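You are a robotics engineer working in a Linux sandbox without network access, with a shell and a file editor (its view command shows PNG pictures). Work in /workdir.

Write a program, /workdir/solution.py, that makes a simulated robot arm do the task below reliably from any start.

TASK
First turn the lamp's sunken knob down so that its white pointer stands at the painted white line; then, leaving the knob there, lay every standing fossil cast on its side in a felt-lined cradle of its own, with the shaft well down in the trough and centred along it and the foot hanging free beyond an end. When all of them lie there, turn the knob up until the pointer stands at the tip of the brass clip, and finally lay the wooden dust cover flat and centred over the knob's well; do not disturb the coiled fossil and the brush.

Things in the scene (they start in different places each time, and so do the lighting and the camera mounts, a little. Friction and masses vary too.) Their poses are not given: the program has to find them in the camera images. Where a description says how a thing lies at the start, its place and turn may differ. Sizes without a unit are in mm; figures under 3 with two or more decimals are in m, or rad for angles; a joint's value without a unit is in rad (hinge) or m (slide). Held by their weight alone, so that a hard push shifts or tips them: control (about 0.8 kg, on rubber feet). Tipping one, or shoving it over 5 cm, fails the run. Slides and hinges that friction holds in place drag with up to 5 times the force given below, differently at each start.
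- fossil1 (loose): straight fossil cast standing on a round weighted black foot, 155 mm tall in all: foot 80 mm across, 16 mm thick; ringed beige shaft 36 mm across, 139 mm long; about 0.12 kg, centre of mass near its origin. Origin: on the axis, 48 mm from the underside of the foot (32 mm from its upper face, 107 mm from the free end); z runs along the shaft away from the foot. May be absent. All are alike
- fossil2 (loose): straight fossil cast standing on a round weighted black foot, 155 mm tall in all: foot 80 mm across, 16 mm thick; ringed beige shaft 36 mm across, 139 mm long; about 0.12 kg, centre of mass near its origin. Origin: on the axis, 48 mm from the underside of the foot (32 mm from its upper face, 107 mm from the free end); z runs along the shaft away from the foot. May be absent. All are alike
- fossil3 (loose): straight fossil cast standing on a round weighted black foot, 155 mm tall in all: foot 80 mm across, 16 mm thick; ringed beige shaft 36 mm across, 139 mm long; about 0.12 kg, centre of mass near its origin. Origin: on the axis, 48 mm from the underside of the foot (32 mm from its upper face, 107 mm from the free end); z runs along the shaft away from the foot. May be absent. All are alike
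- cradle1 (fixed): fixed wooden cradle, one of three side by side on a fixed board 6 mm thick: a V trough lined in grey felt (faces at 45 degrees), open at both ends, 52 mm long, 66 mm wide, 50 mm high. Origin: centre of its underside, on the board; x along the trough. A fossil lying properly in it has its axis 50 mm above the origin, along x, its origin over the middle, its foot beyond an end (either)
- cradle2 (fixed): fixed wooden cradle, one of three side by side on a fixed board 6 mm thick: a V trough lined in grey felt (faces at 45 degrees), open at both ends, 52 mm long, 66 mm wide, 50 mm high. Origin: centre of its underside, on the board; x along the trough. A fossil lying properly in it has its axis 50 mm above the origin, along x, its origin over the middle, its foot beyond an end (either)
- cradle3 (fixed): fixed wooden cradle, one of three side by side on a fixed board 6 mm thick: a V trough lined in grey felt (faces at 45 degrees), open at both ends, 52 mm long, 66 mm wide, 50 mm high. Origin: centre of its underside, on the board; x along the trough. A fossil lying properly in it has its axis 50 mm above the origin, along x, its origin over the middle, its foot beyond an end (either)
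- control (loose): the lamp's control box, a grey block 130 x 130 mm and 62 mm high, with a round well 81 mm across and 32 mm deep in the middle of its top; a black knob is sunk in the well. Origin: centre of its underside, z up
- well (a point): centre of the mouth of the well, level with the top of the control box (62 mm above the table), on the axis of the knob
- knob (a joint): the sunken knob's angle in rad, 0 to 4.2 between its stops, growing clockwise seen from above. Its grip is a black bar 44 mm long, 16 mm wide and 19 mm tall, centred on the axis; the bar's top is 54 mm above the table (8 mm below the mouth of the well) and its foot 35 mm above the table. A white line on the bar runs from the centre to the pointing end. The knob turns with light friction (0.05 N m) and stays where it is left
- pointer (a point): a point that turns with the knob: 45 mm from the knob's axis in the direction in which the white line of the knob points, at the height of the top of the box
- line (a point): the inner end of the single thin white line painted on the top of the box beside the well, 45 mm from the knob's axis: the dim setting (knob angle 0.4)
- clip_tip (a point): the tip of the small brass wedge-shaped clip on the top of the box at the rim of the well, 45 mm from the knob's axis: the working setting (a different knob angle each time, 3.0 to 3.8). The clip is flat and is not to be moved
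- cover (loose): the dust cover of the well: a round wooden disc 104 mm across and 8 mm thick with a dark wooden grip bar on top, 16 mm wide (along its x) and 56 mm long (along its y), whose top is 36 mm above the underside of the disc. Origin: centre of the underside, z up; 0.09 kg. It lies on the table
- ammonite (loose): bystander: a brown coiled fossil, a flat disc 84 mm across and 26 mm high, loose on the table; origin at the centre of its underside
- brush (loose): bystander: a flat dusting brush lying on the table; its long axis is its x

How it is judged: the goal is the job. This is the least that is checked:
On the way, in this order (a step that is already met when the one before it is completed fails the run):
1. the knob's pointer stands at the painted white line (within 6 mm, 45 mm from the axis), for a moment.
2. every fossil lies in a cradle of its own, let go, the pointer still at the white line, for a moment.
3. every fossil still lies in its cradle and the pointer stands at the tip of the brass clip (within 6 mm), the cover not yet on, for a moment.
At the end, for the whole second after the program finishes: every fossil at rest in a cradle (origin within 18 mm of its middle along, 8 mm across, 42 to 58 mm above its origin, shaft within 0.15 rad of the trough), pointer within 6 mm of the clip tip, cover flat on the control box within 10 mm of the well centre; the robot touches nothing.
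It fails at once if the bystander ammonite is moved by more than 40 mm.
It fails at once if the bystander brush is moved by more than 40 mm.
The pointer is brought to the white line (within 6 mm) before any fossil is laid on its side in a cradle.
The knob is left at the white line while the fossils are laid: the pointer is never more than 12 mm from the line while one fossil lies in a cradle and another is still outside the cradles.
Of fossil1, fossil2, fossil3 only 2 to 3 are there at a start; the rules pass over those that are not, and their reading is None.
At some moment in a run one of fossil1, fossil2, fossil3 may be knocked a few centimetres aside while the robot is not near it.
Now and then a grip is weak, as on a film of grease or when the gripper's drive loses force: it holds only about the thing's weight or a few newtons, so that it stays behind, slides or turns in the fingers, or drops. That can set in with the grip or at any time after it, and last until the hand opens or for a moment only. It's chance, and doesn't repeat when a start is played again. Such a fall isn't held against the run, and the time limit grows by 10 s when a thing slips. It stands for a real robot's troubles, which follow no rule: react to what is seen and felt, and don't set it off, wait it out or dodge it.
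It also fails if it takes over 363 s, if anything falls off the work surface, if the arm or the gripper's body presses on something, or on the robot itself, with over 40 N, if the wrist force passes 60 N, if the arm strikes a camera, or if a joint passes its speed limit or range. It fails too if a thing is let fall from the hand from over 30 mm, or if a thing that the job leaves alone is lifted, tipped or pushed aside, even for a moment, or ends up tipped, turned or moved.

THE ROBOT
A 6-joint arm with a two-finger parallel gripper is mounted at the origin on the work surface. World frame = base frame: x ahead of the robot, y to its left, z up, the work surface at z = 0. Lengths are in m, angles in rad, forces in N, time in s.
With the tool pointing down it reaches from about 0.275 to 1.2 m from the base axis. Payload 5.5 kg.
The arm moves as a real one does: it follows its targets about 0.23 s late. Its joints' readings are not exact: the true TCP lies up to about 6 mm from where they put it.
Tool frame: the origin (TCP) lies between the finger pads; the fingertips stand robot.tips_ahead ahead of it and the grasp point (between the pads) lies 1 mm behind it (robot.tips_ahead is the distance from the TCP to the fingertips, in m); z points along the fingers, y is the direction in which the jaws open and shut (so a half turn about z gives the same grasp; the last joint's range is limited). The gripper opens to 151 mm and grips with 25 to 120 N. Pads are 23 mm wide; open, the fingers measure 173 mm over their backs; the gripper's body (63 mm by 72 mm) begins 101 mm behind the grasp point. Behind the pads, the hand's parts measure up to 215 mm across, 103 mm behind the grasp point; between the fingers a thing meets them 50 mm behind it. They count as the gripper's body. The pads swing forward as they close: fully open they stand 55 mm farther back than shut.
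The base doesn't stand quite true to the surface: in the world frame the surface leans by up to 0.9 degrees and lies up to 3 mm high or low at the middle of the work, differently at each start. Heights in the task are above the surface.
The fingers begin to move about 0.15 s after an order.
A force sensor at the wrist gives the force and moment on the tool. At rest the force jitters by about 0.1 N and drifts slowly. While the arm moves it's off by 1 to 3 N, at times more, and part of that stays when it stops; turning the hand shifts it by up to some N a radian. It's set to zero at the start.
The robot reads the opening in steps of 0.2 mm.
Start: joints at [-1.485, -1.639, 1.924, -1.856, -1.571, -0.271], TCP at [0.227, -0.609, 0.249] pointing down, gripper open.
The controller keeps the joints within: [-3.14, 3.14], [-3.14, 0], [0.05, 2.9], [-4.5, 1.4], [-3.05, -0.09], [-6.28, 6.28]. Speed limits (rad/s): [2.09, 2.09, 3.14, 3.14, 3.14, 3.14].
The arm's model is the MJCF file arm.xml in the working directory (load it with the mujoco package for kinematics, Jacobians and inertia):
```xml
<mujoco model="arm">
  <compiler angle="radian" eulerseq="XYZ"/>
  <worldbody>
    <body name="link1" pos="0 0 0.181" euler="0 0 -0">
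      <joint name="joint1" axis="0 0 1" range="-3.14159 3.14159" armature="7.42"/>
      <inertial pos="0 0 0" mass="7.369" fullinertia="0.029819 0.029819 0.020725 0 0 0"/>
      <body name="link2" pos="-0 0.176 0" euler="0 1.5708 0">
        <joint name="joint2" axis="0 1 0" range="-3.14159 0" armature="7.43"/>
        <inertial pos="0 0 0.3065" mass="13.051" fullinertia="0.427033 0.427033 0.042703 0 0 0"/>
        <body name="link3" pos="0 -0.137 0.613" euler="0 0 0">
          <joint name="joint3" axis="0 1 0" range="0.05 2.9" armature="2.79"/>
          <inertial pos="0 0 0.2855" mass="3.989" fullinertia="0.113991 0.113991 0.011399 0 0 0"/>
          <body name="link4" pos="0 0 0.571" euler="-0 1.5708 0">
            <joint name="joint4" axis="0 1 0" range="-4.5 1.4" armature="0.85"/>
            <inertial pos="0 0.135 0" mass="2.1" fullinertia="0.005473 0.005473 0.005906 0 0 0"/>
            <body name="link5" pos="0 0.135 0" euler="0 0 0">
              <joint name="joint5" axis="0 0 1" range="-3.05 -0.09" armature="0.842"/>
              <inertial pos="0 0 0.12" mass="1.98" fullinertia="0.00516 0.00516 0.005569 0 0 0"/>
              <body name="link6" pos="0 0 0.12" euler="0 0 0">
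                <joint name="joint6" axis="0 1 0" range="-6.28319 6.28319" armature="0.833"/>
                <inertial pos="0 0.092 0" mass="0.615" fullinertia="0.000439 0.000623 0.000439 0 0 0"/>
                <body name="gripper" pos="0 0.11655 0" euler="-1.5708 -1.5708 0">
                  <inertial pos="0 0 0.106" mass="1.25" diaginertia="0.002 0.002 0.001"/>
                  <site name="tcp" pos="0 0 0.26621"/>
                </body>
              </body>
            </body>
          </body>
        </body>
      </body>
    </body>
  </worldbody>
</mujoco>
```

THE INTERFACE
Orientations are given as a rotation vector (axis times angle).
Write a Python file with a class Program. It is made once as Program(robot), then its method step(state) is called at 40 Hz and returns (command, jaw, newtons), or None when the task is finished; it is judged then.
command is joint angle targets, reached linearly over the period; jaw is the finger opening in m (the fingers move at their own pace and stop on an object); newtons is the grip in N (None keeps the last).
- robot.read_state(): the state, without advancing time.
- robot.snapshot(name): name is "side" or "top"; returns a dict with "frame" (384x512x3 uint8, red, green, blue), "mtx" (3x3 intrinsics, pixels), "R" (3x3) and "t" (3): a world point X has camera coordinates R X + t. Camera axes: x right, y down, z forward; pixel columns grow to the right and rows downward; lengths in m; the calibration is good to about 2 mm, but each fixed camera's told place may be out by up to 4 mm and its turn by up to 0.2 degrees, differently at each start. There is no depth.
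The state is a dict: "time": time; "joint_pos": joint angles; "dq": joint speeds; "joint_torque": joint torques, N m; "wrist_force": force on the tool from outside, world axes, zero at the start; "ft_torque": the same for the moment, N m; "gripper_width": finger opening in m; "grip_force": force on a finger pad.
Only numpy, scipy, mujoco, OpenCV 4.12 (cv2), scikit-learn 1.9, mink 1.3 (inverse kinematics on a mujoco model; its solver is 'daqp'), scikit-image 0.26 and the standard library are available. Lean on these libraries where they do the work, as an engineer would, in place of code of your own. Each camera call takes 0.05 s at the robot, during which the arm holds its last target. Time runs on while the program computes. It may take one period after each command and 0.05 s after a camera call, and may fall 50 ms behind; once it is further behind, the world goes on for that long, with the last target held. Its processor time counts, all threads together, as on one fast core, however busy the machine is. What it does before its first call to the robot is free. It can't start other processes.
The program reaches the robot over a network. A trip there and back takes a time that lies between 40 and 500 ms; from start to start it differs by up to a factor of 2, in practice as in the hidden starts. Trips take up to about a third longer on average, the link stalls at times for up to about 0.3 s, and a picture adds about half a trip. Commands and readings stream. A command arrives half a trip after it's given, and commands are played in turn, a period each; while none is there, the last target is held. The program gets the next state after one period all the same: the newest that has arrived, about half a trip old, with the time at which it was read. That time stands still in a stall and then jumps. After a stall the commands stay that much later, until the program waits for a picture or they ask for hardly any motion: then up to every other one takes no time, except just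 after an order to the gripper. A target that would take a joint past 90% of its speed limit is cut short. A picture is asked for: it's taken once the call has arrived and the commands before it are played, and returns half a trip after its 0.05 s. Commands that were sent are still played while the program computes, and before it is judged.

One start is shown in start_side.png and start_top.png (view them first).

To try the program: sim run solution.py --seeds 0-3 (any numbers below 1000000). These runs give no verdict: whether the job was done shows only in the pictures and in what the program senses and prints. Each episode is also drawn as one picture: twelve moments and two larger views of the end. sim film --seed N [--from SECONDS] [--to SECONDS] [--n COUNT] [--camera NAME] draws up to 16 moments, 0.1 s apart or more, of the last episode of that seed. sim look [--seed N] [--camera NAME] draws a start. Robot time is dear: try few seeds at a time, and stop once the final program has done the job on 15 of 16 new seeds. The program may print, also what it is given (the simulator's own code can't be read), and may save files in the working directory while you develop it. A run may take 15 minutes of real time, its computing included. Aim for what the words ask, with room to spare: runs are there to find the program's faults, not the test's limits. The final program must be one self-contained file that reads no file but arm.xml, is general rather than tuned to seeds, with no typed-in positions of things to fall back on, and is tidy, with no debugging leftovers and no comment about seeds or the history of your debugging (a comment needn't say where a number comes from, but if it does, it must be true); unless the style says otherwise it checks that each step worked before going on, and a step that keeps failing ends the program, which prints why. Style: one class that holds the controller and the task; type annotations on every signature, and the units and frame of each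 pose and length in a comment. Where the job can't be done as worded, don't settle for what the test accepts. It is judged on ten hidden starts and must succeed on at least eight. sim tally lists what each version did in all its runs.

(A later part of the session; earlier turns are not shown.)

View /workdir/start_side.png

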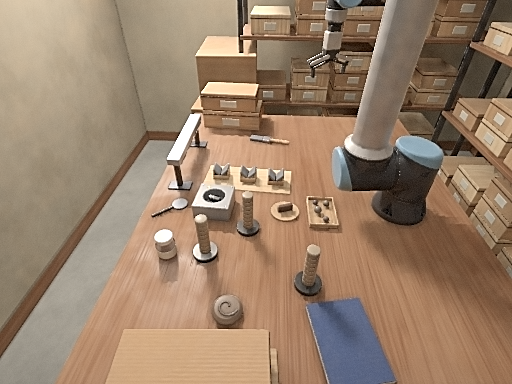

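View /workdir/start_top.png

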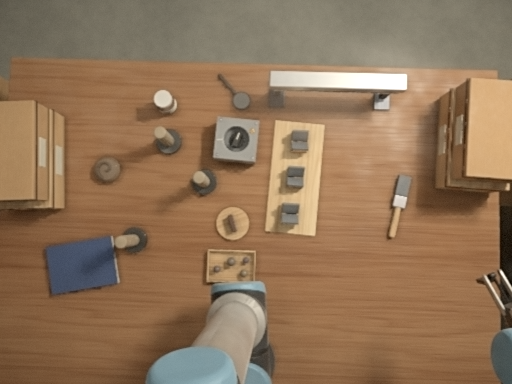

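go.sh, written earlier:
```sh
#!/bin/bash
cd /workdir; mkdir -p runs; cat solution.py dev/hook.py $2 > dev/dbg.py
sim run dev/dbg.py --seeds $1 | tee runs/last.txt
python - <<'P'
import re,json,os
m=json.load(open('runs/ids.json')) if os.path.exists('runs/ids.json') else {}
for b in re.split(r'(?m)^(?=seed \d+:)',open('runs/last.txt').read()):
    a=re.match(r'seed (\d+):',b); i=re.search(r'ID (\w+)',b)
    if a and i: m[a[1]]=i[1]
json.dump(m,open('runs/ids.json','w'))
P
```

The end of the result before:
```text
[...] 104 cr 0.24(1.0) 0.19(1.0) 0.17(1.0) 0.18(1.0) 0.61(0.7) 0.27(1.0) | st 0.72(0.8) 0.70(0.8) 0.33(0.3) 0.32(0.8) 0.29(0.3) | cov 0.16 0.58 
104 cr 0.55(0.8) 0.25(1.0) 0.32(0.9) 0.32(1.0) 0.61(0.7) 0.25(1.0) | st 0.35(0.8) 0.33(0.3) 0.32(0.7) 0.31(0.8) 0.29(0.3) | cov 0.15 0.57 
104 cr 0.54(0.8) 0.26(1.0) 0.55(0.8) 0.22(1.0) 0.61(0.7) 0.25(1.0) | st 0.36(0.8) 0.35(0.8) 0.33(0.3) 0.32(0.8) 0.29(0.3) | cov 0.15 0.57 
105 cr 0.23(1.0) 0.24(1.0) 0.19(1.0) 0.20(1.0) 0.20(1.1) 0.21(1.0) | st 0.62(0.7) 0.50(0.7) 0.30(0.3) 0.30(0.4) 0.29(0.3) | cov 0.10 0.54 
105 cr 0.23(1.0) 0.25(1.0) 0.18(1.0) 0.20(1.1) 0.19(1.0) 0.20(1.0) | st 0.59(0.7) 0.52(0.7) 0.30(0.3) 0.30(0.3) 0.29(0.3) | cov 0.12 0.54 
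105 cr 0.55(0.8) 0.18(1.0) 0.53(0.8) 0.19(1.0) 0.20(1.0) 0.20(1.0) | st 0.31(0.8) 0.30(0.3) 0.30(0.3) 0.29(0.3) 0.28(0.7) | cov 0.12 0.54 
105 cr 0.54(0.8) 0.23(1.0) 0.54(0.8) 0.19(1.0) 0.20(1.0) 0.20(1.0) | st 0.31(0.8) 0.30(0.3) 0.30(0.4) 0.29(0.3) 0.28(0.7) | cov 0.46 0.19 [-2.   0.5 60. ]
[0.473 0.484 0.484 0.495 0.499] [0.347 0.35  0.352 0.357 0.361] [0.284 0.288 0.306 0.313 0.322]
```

```bash
cd /workdir && cat -n solution.py | sed -n 1,480p
```

```bash
cd /workdir && cat -n solution.py | sed -n 481,1000p
```

```bash
cd /workdir && sim tally; cat dev/go.sh dev/hook.py dev/txt.py; ls dev runs
```

```text
     1	"""Dim the lamp, lay the fossil casts in their cradles, turn the lamp up and cover its knob.
     2	
     3	Lengths are in m, angles in rad, forces in N and times in s. A pose is a 4x4 matrix from a thing's
     4	own frame (as the task describes it) to the world frame, which is the arm's base frame.
     5	
     6	Things are found by fitting the outlines of their known shapes to both camera pictures. The cameras
     7	are first lined up with the arm by looking at its hand.
     8	"""
     9	from collections.abc import Callable, Generator, Sequence
    10	from contextlib import suppress
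    11	from functools import partial
    12	from itertools import combinations, product
    13	from typing import Any
    14	
    15	import cv2
    16	import mink
    17	import mujoco
    18	import numpy as np
    19	from scipy.interpolate import CubicSpline
    20	from scipy.linalg import block_diag
    21	from scipy.ndimage import gaussian_filter1d
    22	from scipy.optimize import differential_evolution
    23	from scipy.spatial import ConvexHull
    24	from scipy.spatial.distance import cdist, pdist
    25	from scipy.spatial.transform import Rotation
    26	from sklearn.linear_model import Ridge
    27	
    28	Array = np.ndarray
    29	Command = tuple[Array, float, float]  # joint targets (rad), finger opening (m), grip (N)
    30	Steps = Generator[Command, None, Any]
    31	View = dict[str, Any]  # a snapshot with its feature images
    32	Part = tuple[Array, Array, Array]  # convex: corners and face planes (m, thing frame), contrast
    33	Outline = tuple[Array, Array, Array, Array]  # points (m, thing frame), normals, contrasts, shares
    34	
    35	# How the picture changes going out across a part's outline: weights of the rise in brightness,
    36	# in redness and in yellowness, and of a brightness step of either sign.
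    37	BLACK = (1.5, 4.0, 2.0, 1.0)
    38	GREY = (0.0, 5.0, 4.0, 1.5)
    39	BEIGE = (0.0, 8.0, 0.0, 3.0)
    40	PALE = (-4.0, 7.0, 0.0, 0.0)
    41	WOOD = (0.0, -5.0, -5.0, 1.0)  # against grey
    42	DARK = (3.5, 0.0, 0.0, 0.0)
    43	SILVER = (-2.0, 5.0, 3.0, 1.5)
    44	CREASE = (0.0, 0.0, 0.0, 2.5)  # between two faces of a glossy part: only the near half shows, if at all
    45	
    46	# Least outline score at which a thing counts as seen.
    47	SEEN = {"fossil": 0.30, "half-hidden fossil": 0.20, "control": 0.36, "cover": 0.29, "cradle": 0.25, "board": 0.30, "hand": 0.30}
    48	
    49	PERIOD = 0.025  # s between commands
    50	SPEED_LIMITS = np.array([2.09, 2.09, 3.14, 3.14, 3.14, 3.14])  # rad/s
    51	UP = np.array([0.0, 0.0, 1.0])
    52	TRAVEL_HEIGHT = 0.23  # m, world z of the TCP, at which the hand clears a standing fossil
    53	WRIST_BEHIND = 0.383  # m from the TCP back to the wrist's centre
    54	BOARD_TOP = 0.006  # m above the table
    55	BOX_TOP = 0.062  # m above the control's origin
    56	BAR_WIDTH, BAR_OPENING = 0.016, 0.034  # m: the knob's and the cover's bar, and the jaws around one
    57	SHAFT_WIDTH = 0.036  # m
    58	SHAFT_GRIP = 0.070  # m, fossil z of the grasp point: clear of the cradle's end
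    59	FOOT_BELOW = 0.048  # m from a fossil's origin to the underside of its foot
    60	SEAT_HEIGHT = 0.050  # m from a cradle's origin up to the axis of a fossil lying in it
    61	KNOB_TOLERANCE = 0.07  # rad, about 3 mm at the pointer
    62	TRIES = 5  # attempts at one step before giving up
    63	
    64	
    65	class Program:
    66	    """The controller and the task, written as generators that yield one command per period."""
    67	
    68	    def __init__(self, robot: Any) -> None:
    69	        cv2.setNumThreads(1)
    70	        self.robot = robot
    71	        self.arm = mink.Configuration(mujoco.MjModel.from_xml_path("arm.xml"))
    72	        self.reach_task = mink.FrameTask("tcp", "site", position_cost=1.0, orientation_cost=0.5)
    73	        self.joint_limits = [mink.ConfigurationLimit(self.arm.model)]
    74	        self.shapes = self._build_shapes()
    75	        self.clouds = {name: self._cloud(parts) for name, parts in self.shapes.items()}
    76	        self.state: dict[str, Any] = robot.read_state()
    77	        self.joints: Array = np.array(self.state["joint_pos"])  # rad, the last target
    78	        self.opening: float = self.state["gripper_width"]  # m, the last order
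    79	        self.newtons = 40.0
    80	        self.gripped: float | None = None  # m, width of what is being carried
    81	        self.home = self._tcp(self.joints)  # TCP pose (world frame) that leaves the work in view
    82	        self.camera_shifts = {"top": np.zeros(3), "side": np.zeros(3)}  # m, camera frame
    83	        self.views: list[View] = []  # top and side, the last taken from home
    84	        self.first_views: list[View] = []  # the same before anything was moved
    85	        self.control = np.eye(4)  # pose, world frame
    86	        self.cover = np.eye(4)  # pose, world frame
    87	        self.cradles: list[Array] = []  # poses, world frame, x towards the end for the foot
    88	        self.fossils: list[Array] = []  # poses, world frame
    89	        self.stands: list[Array] = []  # m, world frame: the fossils' origins at the start
    90	        self.aim = np.zeros(3)  # m, world frame: added to targets of the downward hand near the control
    91	        self.table = np.zeros(3)  # its world z (m) is this times (x, y, 1)
    92	        self.steps = self._run()
    93	
    94	    def step(self, state: dict[str, Any]) -> Command | None:
    95	        """The command for the next period, or None at the end."""
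    96	        self.state = state
    97	        return next(self.steps, None)
    98	
    99	    # ------------------------------------------------------------------ the task
   100	
   101	    def _run(self) -> Steps:
   102	        """Do the whole job, or say why not."""
   103	        try:
   104	            yield from self._retry(self._calibrate, "lining up the cameras")
   105	            yield from self._retry(self._map_scene, "finding the things")
   106	            yield from self._retry(partial(self._set_knob, "line"), "turning the knob down")
   107	            self._count_fossils()
   108	            yield from self._retry(self._lay_fossils, "laying the fossils", 2 * TRIES)
   109	            yield from self._retry(partial(self._set_knob, "line"), "keeping the knob down")
   110	            yield from self._retry(partial(self._set_knob, "clip"), "turning the knob up")
   111	            yield from self._retry(self._lay_cover, "laying the cover")
   112	            if len(self._free_cradles()) > len(self.cradles) - len(self.stands):
   113	                raise RuntimeError("a fossil has left its cradle")
   114	            print("Done.")
   115	        except RuntimeError as error:
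   116	            print(f"Stopped: {error}")
   117	
   118	    def _retry(self, action: Callable[[], Steps], name: str, tries: int = TRIES) -> Steps:
   119	        """Run a step, which raises RuntimeError if it fails, until it works."""
   120	        for _ in range(tries):
   121	            try:
   122	                yield from action()
   123	                return
   124	            except RuntimeError as error:
   125	                print(f"{self.state['time']:.0f} s, {name}: {error}")
   126	                if self._carrying():
   127	                    self.newtons = 25.0  # the load then slides in the pads before it presses hard
   128	                    tcp = self._tcp(self.joints)
   129	                    yield from self._touch_down(max(tcp[2, 3] - self._table_height(tcp[:3, 3]) - 0.03, 0.001), 0.007)
   130	                yield from self._let_go()
   131	                yield from self._go_home()
   132	        raise RuntimeError(f"{name} failed {tries} times")
   133	
   134	    def _calibrate(self) -> Steps:
   135	        """Shift both cameras so that they see the shut hand where the arm believes it to be."""
   136	        yield from self._go_home()
   137	        control, score = self._scan("control", 0.0, np.arange(6) * np.pi / 12, 3)[0]
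   138	        if score < SEEN["control"]:
   139	            raise RuntimeError("the control box is not to be seen")
   140	        # The hand slants down over the control, its flat side square to both lines of sight.
   141	        spot = control[:3, 3] + 0.13 * UP
   142	        to_top, to_side = (-view["R"].T @ view["t"] - spot for view in self.views)
   143	        facing = Rotation.align_vectors([np.cross(to_side, to_top), UP], [(0, 1, 0), (1, 0, 0)], [np.inf, 1])[0]
   144	        slants = [self._pose(spot, facing.as_rotvec()) @ self._pose(turn=(0, -dip, 0)) for dip in (0.55, 0.7, 0.85)]
   145	        self.opening = 0.0
   146	        yield from self._travel(slants[0], symmetry=2 * np.pi)
   147	        shifts: dict[str, list[Array]] = {name: [] for name in self.camera_shifts}
   148	        for tcp in slants:
   149	            yield from self._move(tcp, 0.15)
   150	            for name, view in zip(shifts, self._look()):
   151	                seen, score = self._fit(self.shapes["hand"], tcp, [view], (0.018, 0.026, 0, 0, 0, 0))
   152	                if score > SEEN["hand"]:
   153	                    told, true = (view["R"] @ pose[:3, 3] + view["t"] for pose in (tcp, seen))
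   154	                    shifts[name].append(true * np.linalg.norm(told) / np.linalg.norm(true) - told)
   155	        if min(map(len, shifts.values())) < 2:
   156	            raise RuntimeError("the hand is not to be seen")
   157	        for name, found in shifts.items():
   158	            self.camera_shifts[name] += np.median(found, axis=0)
   159	
   160	    def _map_scene(self) -> Steps:
   161	        """Find every thing and the plane of the table."""
   162	        yield from self._go_home()
   163	        self.first_views = self.views
   164	        self.control = self._scan("control", 0.0, np.arange(6) * np.pi / 12, 2)[0][0]
   165	        self.cover = self._scan("cover", 0.0, np.arange(6) * np.pi / 6, 2)[0][0]
   166	        self.cradles = self._find_cradles()
   167	        self._count_fossils()
   168	        ground = np.array([self.control[:3, 3], *(stand - FOOT_BELOW * UP for stand in self.stands),
   169	                           *(pose[:3, 3] - BOARD_TOP * UP for pose in self.cradles)])
   170	        plane = Ridge(alpha=0.01).fit(ground[:, :2], ground[:, 2])
   171	        self.table = np.append(plane.coef_, plane.intercept_)
   172	
   173	    def _set_knob(self, mark: str) -> Steps:
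   174	        """Bring the pointer to the "line" or the "clip", and see that it stands there."""
   175	        headings = self._read_dial()
   176	        # The knob's angle grows clockwise and is 0.4 at the line; its dead range lies opposite 2.1.
   177	        now, wanted = ((0.4 + headings["line"] - headings[name] + 1.0) % (2 * np.pi) - 1.0
   178	                       for name in ("pointer", mark))
   179	        if abs(wanted - now) < KNOB_TOLERANCE:
   180	            return
   181	        before, bar = self.control, headings["pointer"]
   182	        centre = self._apply(before, (0.041 + self.robot.tips_ahead) * UP) + self.aim
   183	        self.opening = BAR_OPENING
   184	        grasp = yield from self._travel(self._downward(centre, bar), wanted - now)
   185	        yield from self._move(self._raised(grasp, 0.03), 0.15)
   186	        yield from self._move(grasp, 0.015, limit=6.0)
   187	        yield from self._close(BAR_WIDTH, 40.0)
   188	        self.gripped = None  # the knob is no load
   189	        extra = np.copysign(0.03, wanted - now)  # rad, there and back: the bar lags in the soft pads
   190	        for turn in (wanted - now + extra, -extra):
   191	            path = np.array([self.joints, self.joints + (0, 0, 0, 0, 0, turn)])
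   192	            yield from self._follow(path, 0.3 + abs(turn) / 0.7, 35.0)
   193	        yield from self._let_go()
   194	        yield from self._go_home()
   195	        headings = self._read_dial()
   196	        miss = (headings["pointer"] - headings[mark] + np.pi) % (2 * np.pi) - np.pi
   197	        if abs(miss) > KNOB_TOLERANCE:
   198	            raise RuntimeError(f"the pointer is {miss:.2f} rad off the {mark}")
   199	        if abs(wanted - now) > 1.0:
   200	            # A hand that turns off the knob's axis nudges the box, and so shows by how much it was off.
   201	            first, last = (np.array([np.cos(angle), np.sin(angle)]) for angle in (bar, headings["pointer"]))
   202	            off = np.linalg.solve(np.eye(2) - np.outer(last, first), (self.control - before)[:2, 3])
   203	            self.aim[:2] -= off.clip(-0.005, 0.005)
   204	
   205	    def _lay_fossils(self) -> Steps:
   206	        """Lay the fossils that are not yet in cradles, nearest first, checking after each."""
   207	        self._find_fossils()
   208	        while loose := self._loose_fossils():
   209	            distances = [cdist([self.fossils[i][:3, 3]], [c[:3, 3] for c in self.cradles]).min() for i in loose]
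   210	            yield from self._lay_fossil([loose[i] for i in np.argsort(distances)])
   211	            yield from self._go_home()
   212	            self._find_fossils()
   213	            if len(self._loose_fossils()) >= len(loose):
   214	                raise RuntimeError("the fossil does not lie properly in its cradle")
   215	
   216	    def _lay_fossil(self, choices: list[int]) -> Steps:
   217	        """Carry the first of these fossils that can be taken to a free cradle."""
   218	        for _ in range(TRIES):
   219	            index, grasp, self.opening, seat = self._plan_pick(choices)
   220	            grasp = self._backed((yield from self._travel(self._backed(grasp, 0.09))), -0.09)
   221	            if not self._track_fossils(index):
   222	                break
   223	        else:
   224	            raise RuntimeError("the fossils keep moving")
   225	        held = np.linalg.inv(grasp) @ self.fossils.pop(index)  # pose of the fossil in the tool frame
   226	        yield from self._move(self._backed(grasp, 0.09), 0.15)
   227	        yield from self._move(self._backed(grasp, 0.03), 0.08)
   228	        yield from self._move(grasp, 0.025, limit=8.0)
   229	        up, across = self._plan_carry(held, seat)
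   230	        yield from self._close(SHAFT_WIDTH, 80.0)
   231	        yield from self._follow(up, self._duration(up, 0.12))
   232	        firm = self.state["grip_force"] > self.newtons / 2
   233	        if firm:
   234	            yield from self._follow(across, self._duration(across, 0.25))
   235	        seen = self._fossil_in_hand(held)
   236	        if firm and seen[:3, 2] @ held[:3, 2] > np.cos(0.3):
   237	            yield from self._set_down(seen, seat[:3, 3], seat[:3, 2], 0.0035)
   238	        else:
   239	            yield from self._stand_again(seen)
   240	            raise RuntimeError("the grip failed, so the fossil was stood on the table")
   241	
   242	    def _stand_again(self, held: Array) -> Steps:
< truncated lines 243-268 >
...      yield from self._move(self._backed(grasp, 0.032), 0.15)
   269	        yield from self._move(grasp, 0.015, limit=6.0)
   270	        yield from self._close(BAR_WIDTH, 40.0)
   271	        target = self._aligned(self.cover, well, UP) @ np.linalg.inv(held)
   272	        yield from self._move(self._raised(grasp, max(target[2, 3] + 0.028 - grasp[2, 3], 0.01)), 0.08)
   273	        yield from self._move(self._raised(target, 0.028), 0.12)
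   274	        expected = self._tcp(self.joints) @ held
   275	        seen, _ = self._fit(self.shapes["cover"], expected, self._look()[1:], (0.003, 0, 0.02, 0, 0, 0))
   276	        sunk = float(np.clip(expected[2, 3] - seen[2, 3], 0, 0.02))
   277	        yield from self._move(self._raised(target, 0.005 + sunk), 0.02, limit=6.0)
   278	        yield from self._touch_down(0.012 + sunk, 0.002)
   279	        yield from self._let_go()
   280	        yield from self._go_home()
   281	        self._find_cover()
   282	        miss = self.cover[:3, 3] - well
   283	        if np.linalg.norm(miss[:2]) > 0.005 or abs(miss[2]) > 0.010:
   284	            raise RuntimeError(f"the cover lies {1000 * np.linalg.norm(miss):.0f} mm off the well")
   285	        self.fossils = self._cradled_fossils()
   286	
   287	    # ------------------------------------------------------------------ finding things
   288	
   289	    def _look(self) -> list[View]:
   290	        """The top and the side view, lined up with the arm."""
   291	        shots = {name: self.robot.snapshot(name) for name in self.camera_shifts}
   292	        return [self._prepare({**shot, "t": shot["t"] + self.camera_shifts[name]})
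   293	                for name, shot in shots.items()]
   294	
   295	    def _table_height(self, point: Array) -> Array:
   296	        """World z (m) of the table under one or more points (m, world frame)."""
   297	        return point[..., :2] @ self.table[:2] + self.table[2]
   298	
   299	    def _find_cradles(self) -> list[Array]:
   300	        """Poses (world frame) of the three cradles: the best candidates that stand in a row."""
   301	        found = [fit for fit in self._scan("cradle", BOARD_TOP, np.arange(8) * np.pi / 8, 14)
   302	                 if fit[1] > SEEN["cradle"]]
   303	        best, row = 0.0, None
   304	        for trio in combinations(found, 3):
   305	            places = np.array([pose[:2, 3] for pose, _ in trio])
   306	            near, other, far = np.sort(pdist(places))
   307	            total = sum(score for _, score in trio)
   308	            if 0.08 < near and other < min(0.16, near + 0.03) and far > 0.94 * (near + other) and total > best:
   309	                best, row = total, [pose[:3, 3] for pose, _ in trio]
   310	        if row is None:
   311	            raise RuntimeError("no row of three cradles is to be seen")
   312	        across = np.linalg.svd(np.array(row)[:, :2] - np.mean(row, axis=0)[:2])[2][1]
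   313	        across *= np.sign(across @ (self.control[:2, 3] - row[0][:2]))
   314	        board = self._pose(np.mean(row, axis=0) * (1, 1, 0), (0, 0, np.arctan2(across[1], across[0])))
   315	        board, score = self._fit(self.shapes["board"], board, self.views, (0.02, 0.02, 0.018, 0, 0, 0.2))
   316	        if score < SEEN["board"]:
   317	            raise RuntimeError("the cradles' board is not to be seen")
   318	        guesses = [self._pose((*place[:2], board[2, 3] + BOARD_TOP), (0, 0, self._yaw(board))) for place in row]
   319	        return [self._fit(self.shapes["cradle"], guess, self.views[:1], (0.007, 0.007, 0, 0, 0, 0.2))[0]
   320	                for guess in guesses]
   321	
   322	    def _read_dial(self) -> dict[str, float]:
   323	        """Find the control again; give the headings (rad, world) of its pointer, line and clip."""
   324	        top = self.views[0]
   325	        shape = self.shapes["control"]
   326	        self.control, score = self._fit(shape, self.control, self.views, (0.02, 0.02, 0.004, 0, 0, 0.2))
   327	        if score < SEEN["control"]:
   328	            raise RuntimeError("the control box is not to be seen")
   329	        centre = self._fit(shape, self.control, [top], (0.003, 0.003, 0, 0, 0, 0))[0][:3, 3]
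   330	        angles = np.radians(np.arange(0, 360, 0.5))
   331	        rays = np.column_stack([np.cos(angles), np.sin(angles), np.zeros_like(angles)])
   332	        frame = top["frame"].astype(np.float32)
   333	        headings = {}
   334	        for name, image, inner, outer, height, width in (  # m, m, m above the table, rad
   335	                ("pointer", top["luma"], 0.008, 0.020, 0.054, 0.12),
   336	                ("clip", frame[..., 0] - frame[..., 2], 0.048, 0.057, BOX_TOP, 0.06),
   337	                ("line", frame[..., 2], 0.046, 0.059, BOX_TOP, 0.02)):
   338	            points = centre + height * UP + np.linspace(inner, outer, 12)[:, None, None] * rays
   339	            profile = cv2.remap(image, self._project(top, points), None, cv2.INTER_CUBIC).mean(axis=0)
   340	            sigma = width / angles[1]
   341	            peaks = gaussian_filter1d(profile, sigma, mode="wrap") - gaussian_filter1d(profile, 4 * sigma, mode="wrap")
   342	            if name == "line":  # it lies 2.6 to 3.4 rad anticlockwise of the clip
   343	                peaks[np.cos(angles - headings["clip"] - 3.0) < np.cos(0.55)] = 0
   344	            if peaks.max() < 2.0:
   345	                raise RuntimeError(f"the {name} is not to be seen")
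   346	            headings[name] = float(angles[peaks.argmax()])
   347	        headings["pointer"] = self._stripe_heading(top, centre + 0.054 * UP, headings["pointer"])
   348	        return headings
   349	
   350	    def _stripe_heading(self, view: View, centre: Array, rough: float) -> float:
   351	        """Heading (rad, world) of the knob's white stripe, which starts near `centre` (m, world)."""
   352	        along, across = np.linspace(0.004, 0.018, 15), np.linspace(-0.006, 0.006, 25)  # m
   353	        points = self._apply(self._pose(centre, (0, 0, rough)), np.array(list(product(along, across, [0.0]))))
   354	        patch = cv2.remap(view["luma"], self._project(view, points.reshape(15, 25, 3)), None, cv2.INTER_CUBIC)
   355	        white = (patch - np.median(patch, axis=1, keepdims=True)).clip(1e-3) ** 2
   356	        slope = np.polyfit(along, white @ across / white.sum(axis=1), 1)[0]
   357	        return rough + 0.5 * float(np.arctan(slope))
   358	
   359	    def _is_fossil(self, pose: Array, score: float, views: list[View]) -> bool:
   360	        """Whether a fit (pose in the world frame) is good and has a beige shaft rather than a grey one."""
   361	        axis = self._apply(pose, np.linspace(0.05, 0.1, 8)[:, None] * UP)
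   362	        yellowness = views[0]["fine"][..., 2]
   363	        shaft = cv2.remap(yellowness, self._project(views[0], axis[None]), None, cv2.INTER_LINEAR)
   364	        return score > SEEN["fossil"] and bool(np.median(shaft) > 0.5 * np.median(yellowness))
   365	
   366	    def _count_fossils(self) -> None:
   367	        """Note where the fossils stand, unless more of them were seen before."""
   368	        standing = self._standing_fossils()[:3]
   369	        if len(standing) >= len(self.stands):
   370	            self.fossils, self.stands = standing, [pose[:3, 3] for pose in standing]
   371	        if len(self.stands) < 2:
   372	            raise RuntimeError("fewer than two fossils are to be seen")
   373	
   374	    def _standing_fossils(self) -> list[Array]:
   375	        """Poses (world frame) of the fossils that stand on the table, best seen first."""
   376	        return self._distinct([pose for pose, score in self._scan("fossil", FOOT_BELOW, [0.0], 8)
   377	                               if self._is_fossil(pose, score, self.views)])
   378	
   379	    def _cradled_fossils(self) -> list[Array]:
   380	        """Poses (world frame) of the fossils that lie in or nearly in cradles."""
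   381	        found = []
   382	        for cradle, end in product(self.cradles, (1, -1)):
   383	            pose, score = self._fit(self.shapes["fossil"], self._seat(cradle, end), self.views,
   384	                                    (0.018, 0.006, 0.008, 0, 0.12, 0.12), cradle)
   385	            if self._is_fossil(pose, score, self.views):
   386	                found.append((pose, score))
   387	        return self._distinct([found[i][0] for i in np.argsort([-score for _, score in found])])
   388	
   389	    @staticmethod
   390	    def _distinct(poses: list[Array]) -> list[Array]:
   391	        """The fossil poses (world frame) that share neither origin nor foot with an earlier one."""
   392	        kept: list[Array] = []
   393	        for pose in poses:
   394	            if all(np.linalg.norm((pose - other) @ (0, 0, z, 1)) > 0.045 for other in kept for z in (0.0, -0.04)):
   395	                kept.append(pose)
   396	        return kept
   397	
   398	    def _find_fossils(self) -> None:
   399	        """Find all the fossils, however they lie."""
   400	        self.fossils = self._distinct(self._cradled_fossils() + self._standing_fossils())[:len(self.stands)]
   401	        while len(self.fossils) < len(self.stands):
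   402	            turns = [self._pose(turn=(0, 0, yaw)) @ self._pose(turn=(0, tilt, 0))
   403	                     for tilt, count in ((0.0, 1), (0.4, 8), (0.9, 12), (1.35, 20), (1.73, 24), (2.1, 16))
   404	                     for yaw in np.arange(count) * 2 * np.pi / count]
   405	            found = [pose for pose, score in self._hunt("fossil", turns, (0.034, 0.05, 0.07, 0.09, 0.11))
   406	                     if self._is_fossil(pose, score, self.views)]
   407	            known = len(self.fossils)
   408	            self.fossils = self._distinct(self.fossils + found)[:known + 1]
   409	            if len(self.fossils) == known:
   410	                raise RuntimeError("a fossil is not to be seen")
   411	
   412	    def _track_fossils(self, index: int) -> bool:
   413	        """Look at the standing fossils again, if fossil `index` is one; say whether any has moved."""
   414	        if self.fossils[index][2, 2] < 0.99:
   415	            return False
   416	        shape, views, moved = self.shapes["fossil"], self._look(), False
   417	        steps = np.arange(-0.1, 0.101, 0.005)
   418	        shifts = np.array(list(product(steps, steps, [0.0])))
   419	        for which, before in enumerate(self.fossils):
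   420	            if before[2, 2] < 0.99:
   421	                continue
   422	            others = [pose[:3, 3] for pose in self.fossils if pose is not before]
   423	            vacant = shifts[cdist(before[:3, 3] + shifts, others).min(axis=1) > 0.06]
   424	            pose, score = self._fit(shape, self._search(shape, [before], vacant, views, 1)[0], views,
   425	                                    (0.005, 0.005, 0, 0, 0, 0))
   426	            if score < SEEN["half-hidden fossil"] and which == index:
   427	                raise RuntimeError("the fossil is no longer where it stood")
   428	            if self._is_fossil(pose, score, views) and np.linalg.norm((pose - before)[:3, 3]) > 0.005:
   429	                self.fossils[which], moved = pose, True
   430	        return moved
   431	
   432	    def _fossil_in_hand(self, held: Array) -> Array:
   433	        """The held fossil's pose (tool frame): `held`, unless it is plainly seen to have slid or swung."""
   434	        shape, views, tcp = self.shapes["fossil"], self._look(), self._tcp(self.joints)
   435	        sight = -views[0]["R"].T @ views[0]["t"] - tcp[:3, 3]
   436	        if -tcp[:3, 2] @ sight > np.cos(0.3) * np.linalg.norm(sight):  # the wrist hides it from above
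   437	            views = views[1:]
   438	        span = (0.005, 0.003, 0.005, 0, 0.08, 0)
   439	        _, score = self._fit(shape, tcp @ held, views, span, tcp)
   440	        guesses = [tcp @ self._pose(turn=(0, swing, 0)) @ held @ self._pose(-slide * UP)
   441	                   for swing in np.arange(-1.8, 1.81, 0.1) for slide in np.arange(-0.008, 0.041, 0.008)]
   442	        shifts = np.array(list(product((-0.005, 0, 0.005), (0,), (-0.005, 0, 0.005)))) @ tcp[:3, :3].T
   443	        seen, seen_score = self._fit(shape, self._search(shape, guesses, shifts, views, 1)[0], views, span, tcp)
   444	        return np.linalg.inv(tcp) @ seen if seen_score > max(score + 0.1, SEEN["fossil"]) else held
   445	
   446	    def _find_cover(self) -> None:
   447	        """Find the cover: on the control, on the table, or wherever else it has fallen."""
   448	        steps = np.arange(-0.06, 0.061, 0.005)
   449	        yaws = np.arange(8) * np.pi / 8
   450	        guesses = [self._pose(self._apply(self.control, BOX_TOP * UP), (0, 0, yaw)) for yaw in yaws]
   451	        shape = self.shapes["cover on control"]
   452	        guess = self._search(shape, guesses, np.array(list(product(steps, steps, [0.0]))), self.views, 1)[0]
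   453	        fits = [self._fit(shape, guess, self.views, (0.006, 0.006, 0.004, 0, 0, 0.3)),
   454	                self._scan("cover", 0.0, yaws, 2)[0]]
   455	        if max(score for _, score in fits) < SEEN["cover"] + 0.05:
   456	            leans = [np.zeros(3)] + [tilt * np.array([np.cos(a), np.sin(a), 0]) for tilt in (0.35, 0.7)
   457	                                     for a in np.arange(8) * np.pi / 4]
   458	            turns = [self._pose(turn=lean) @ self._pose(turn=(0, 0, yaw)) for lean in leans for yaw in yaws[::2]]
   459	            fits += self._hunt("cover", turns, (0.005, 0.02, 0.035, 0.05, 0.065))
   460	        self.cover, score = fits[int(np.argmax([score for _, score in fits]))]
   461	        if score < SEEN["cover"]:
   462	            raise RuntimeError("the cover is not to be seen")
   463	
   464	    def _hunt(self, name: str, turns: list[Array], heights: Sequence[float]) -> list[tuple[Array, float]]:
   465	        """Likely poses (world frame), best first, of a fallen thing where the top view has changed.
   466	
   467	        `turns` are the orientations (world frame) and `heights` (m above the table) the origins to try.
   468	        """
   469	        top, first = self.views[0], self.first_views[0]
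   470	        change = np.abs(top["coarse"] - first["coarse"]) @ np.float32((1, 3, 3))
   471	        for pose in self.fossils:
   472	            for corners, _, _ in self.shapes["fossil"]:
   473	                hull = cv2.convexHull(self._project(top, self._apply(pose, corners))).astype(np.int32)
   474	                cv2.fillConvexPoly(change, hull, 0)
   475	        spots = np.array([(x, y, 0.04) for x in np.arange(0.2, 0.95, 0.01) for y in np.arange(-0.6, 0.6, 0.01)])
   476	        amount = cv2.remap(cv2.GaussianBlur(change, (0, 0), 7), self._project(top, spots[None]), None,
   477	                           cv2.INTER_LINEAR)[0]
   478	        steps = np.arange(-0.048, 0.049, 0.008)
   479	        shifts = np.array(list(product(steps, steps, heights)))
   480	        fits = []
```

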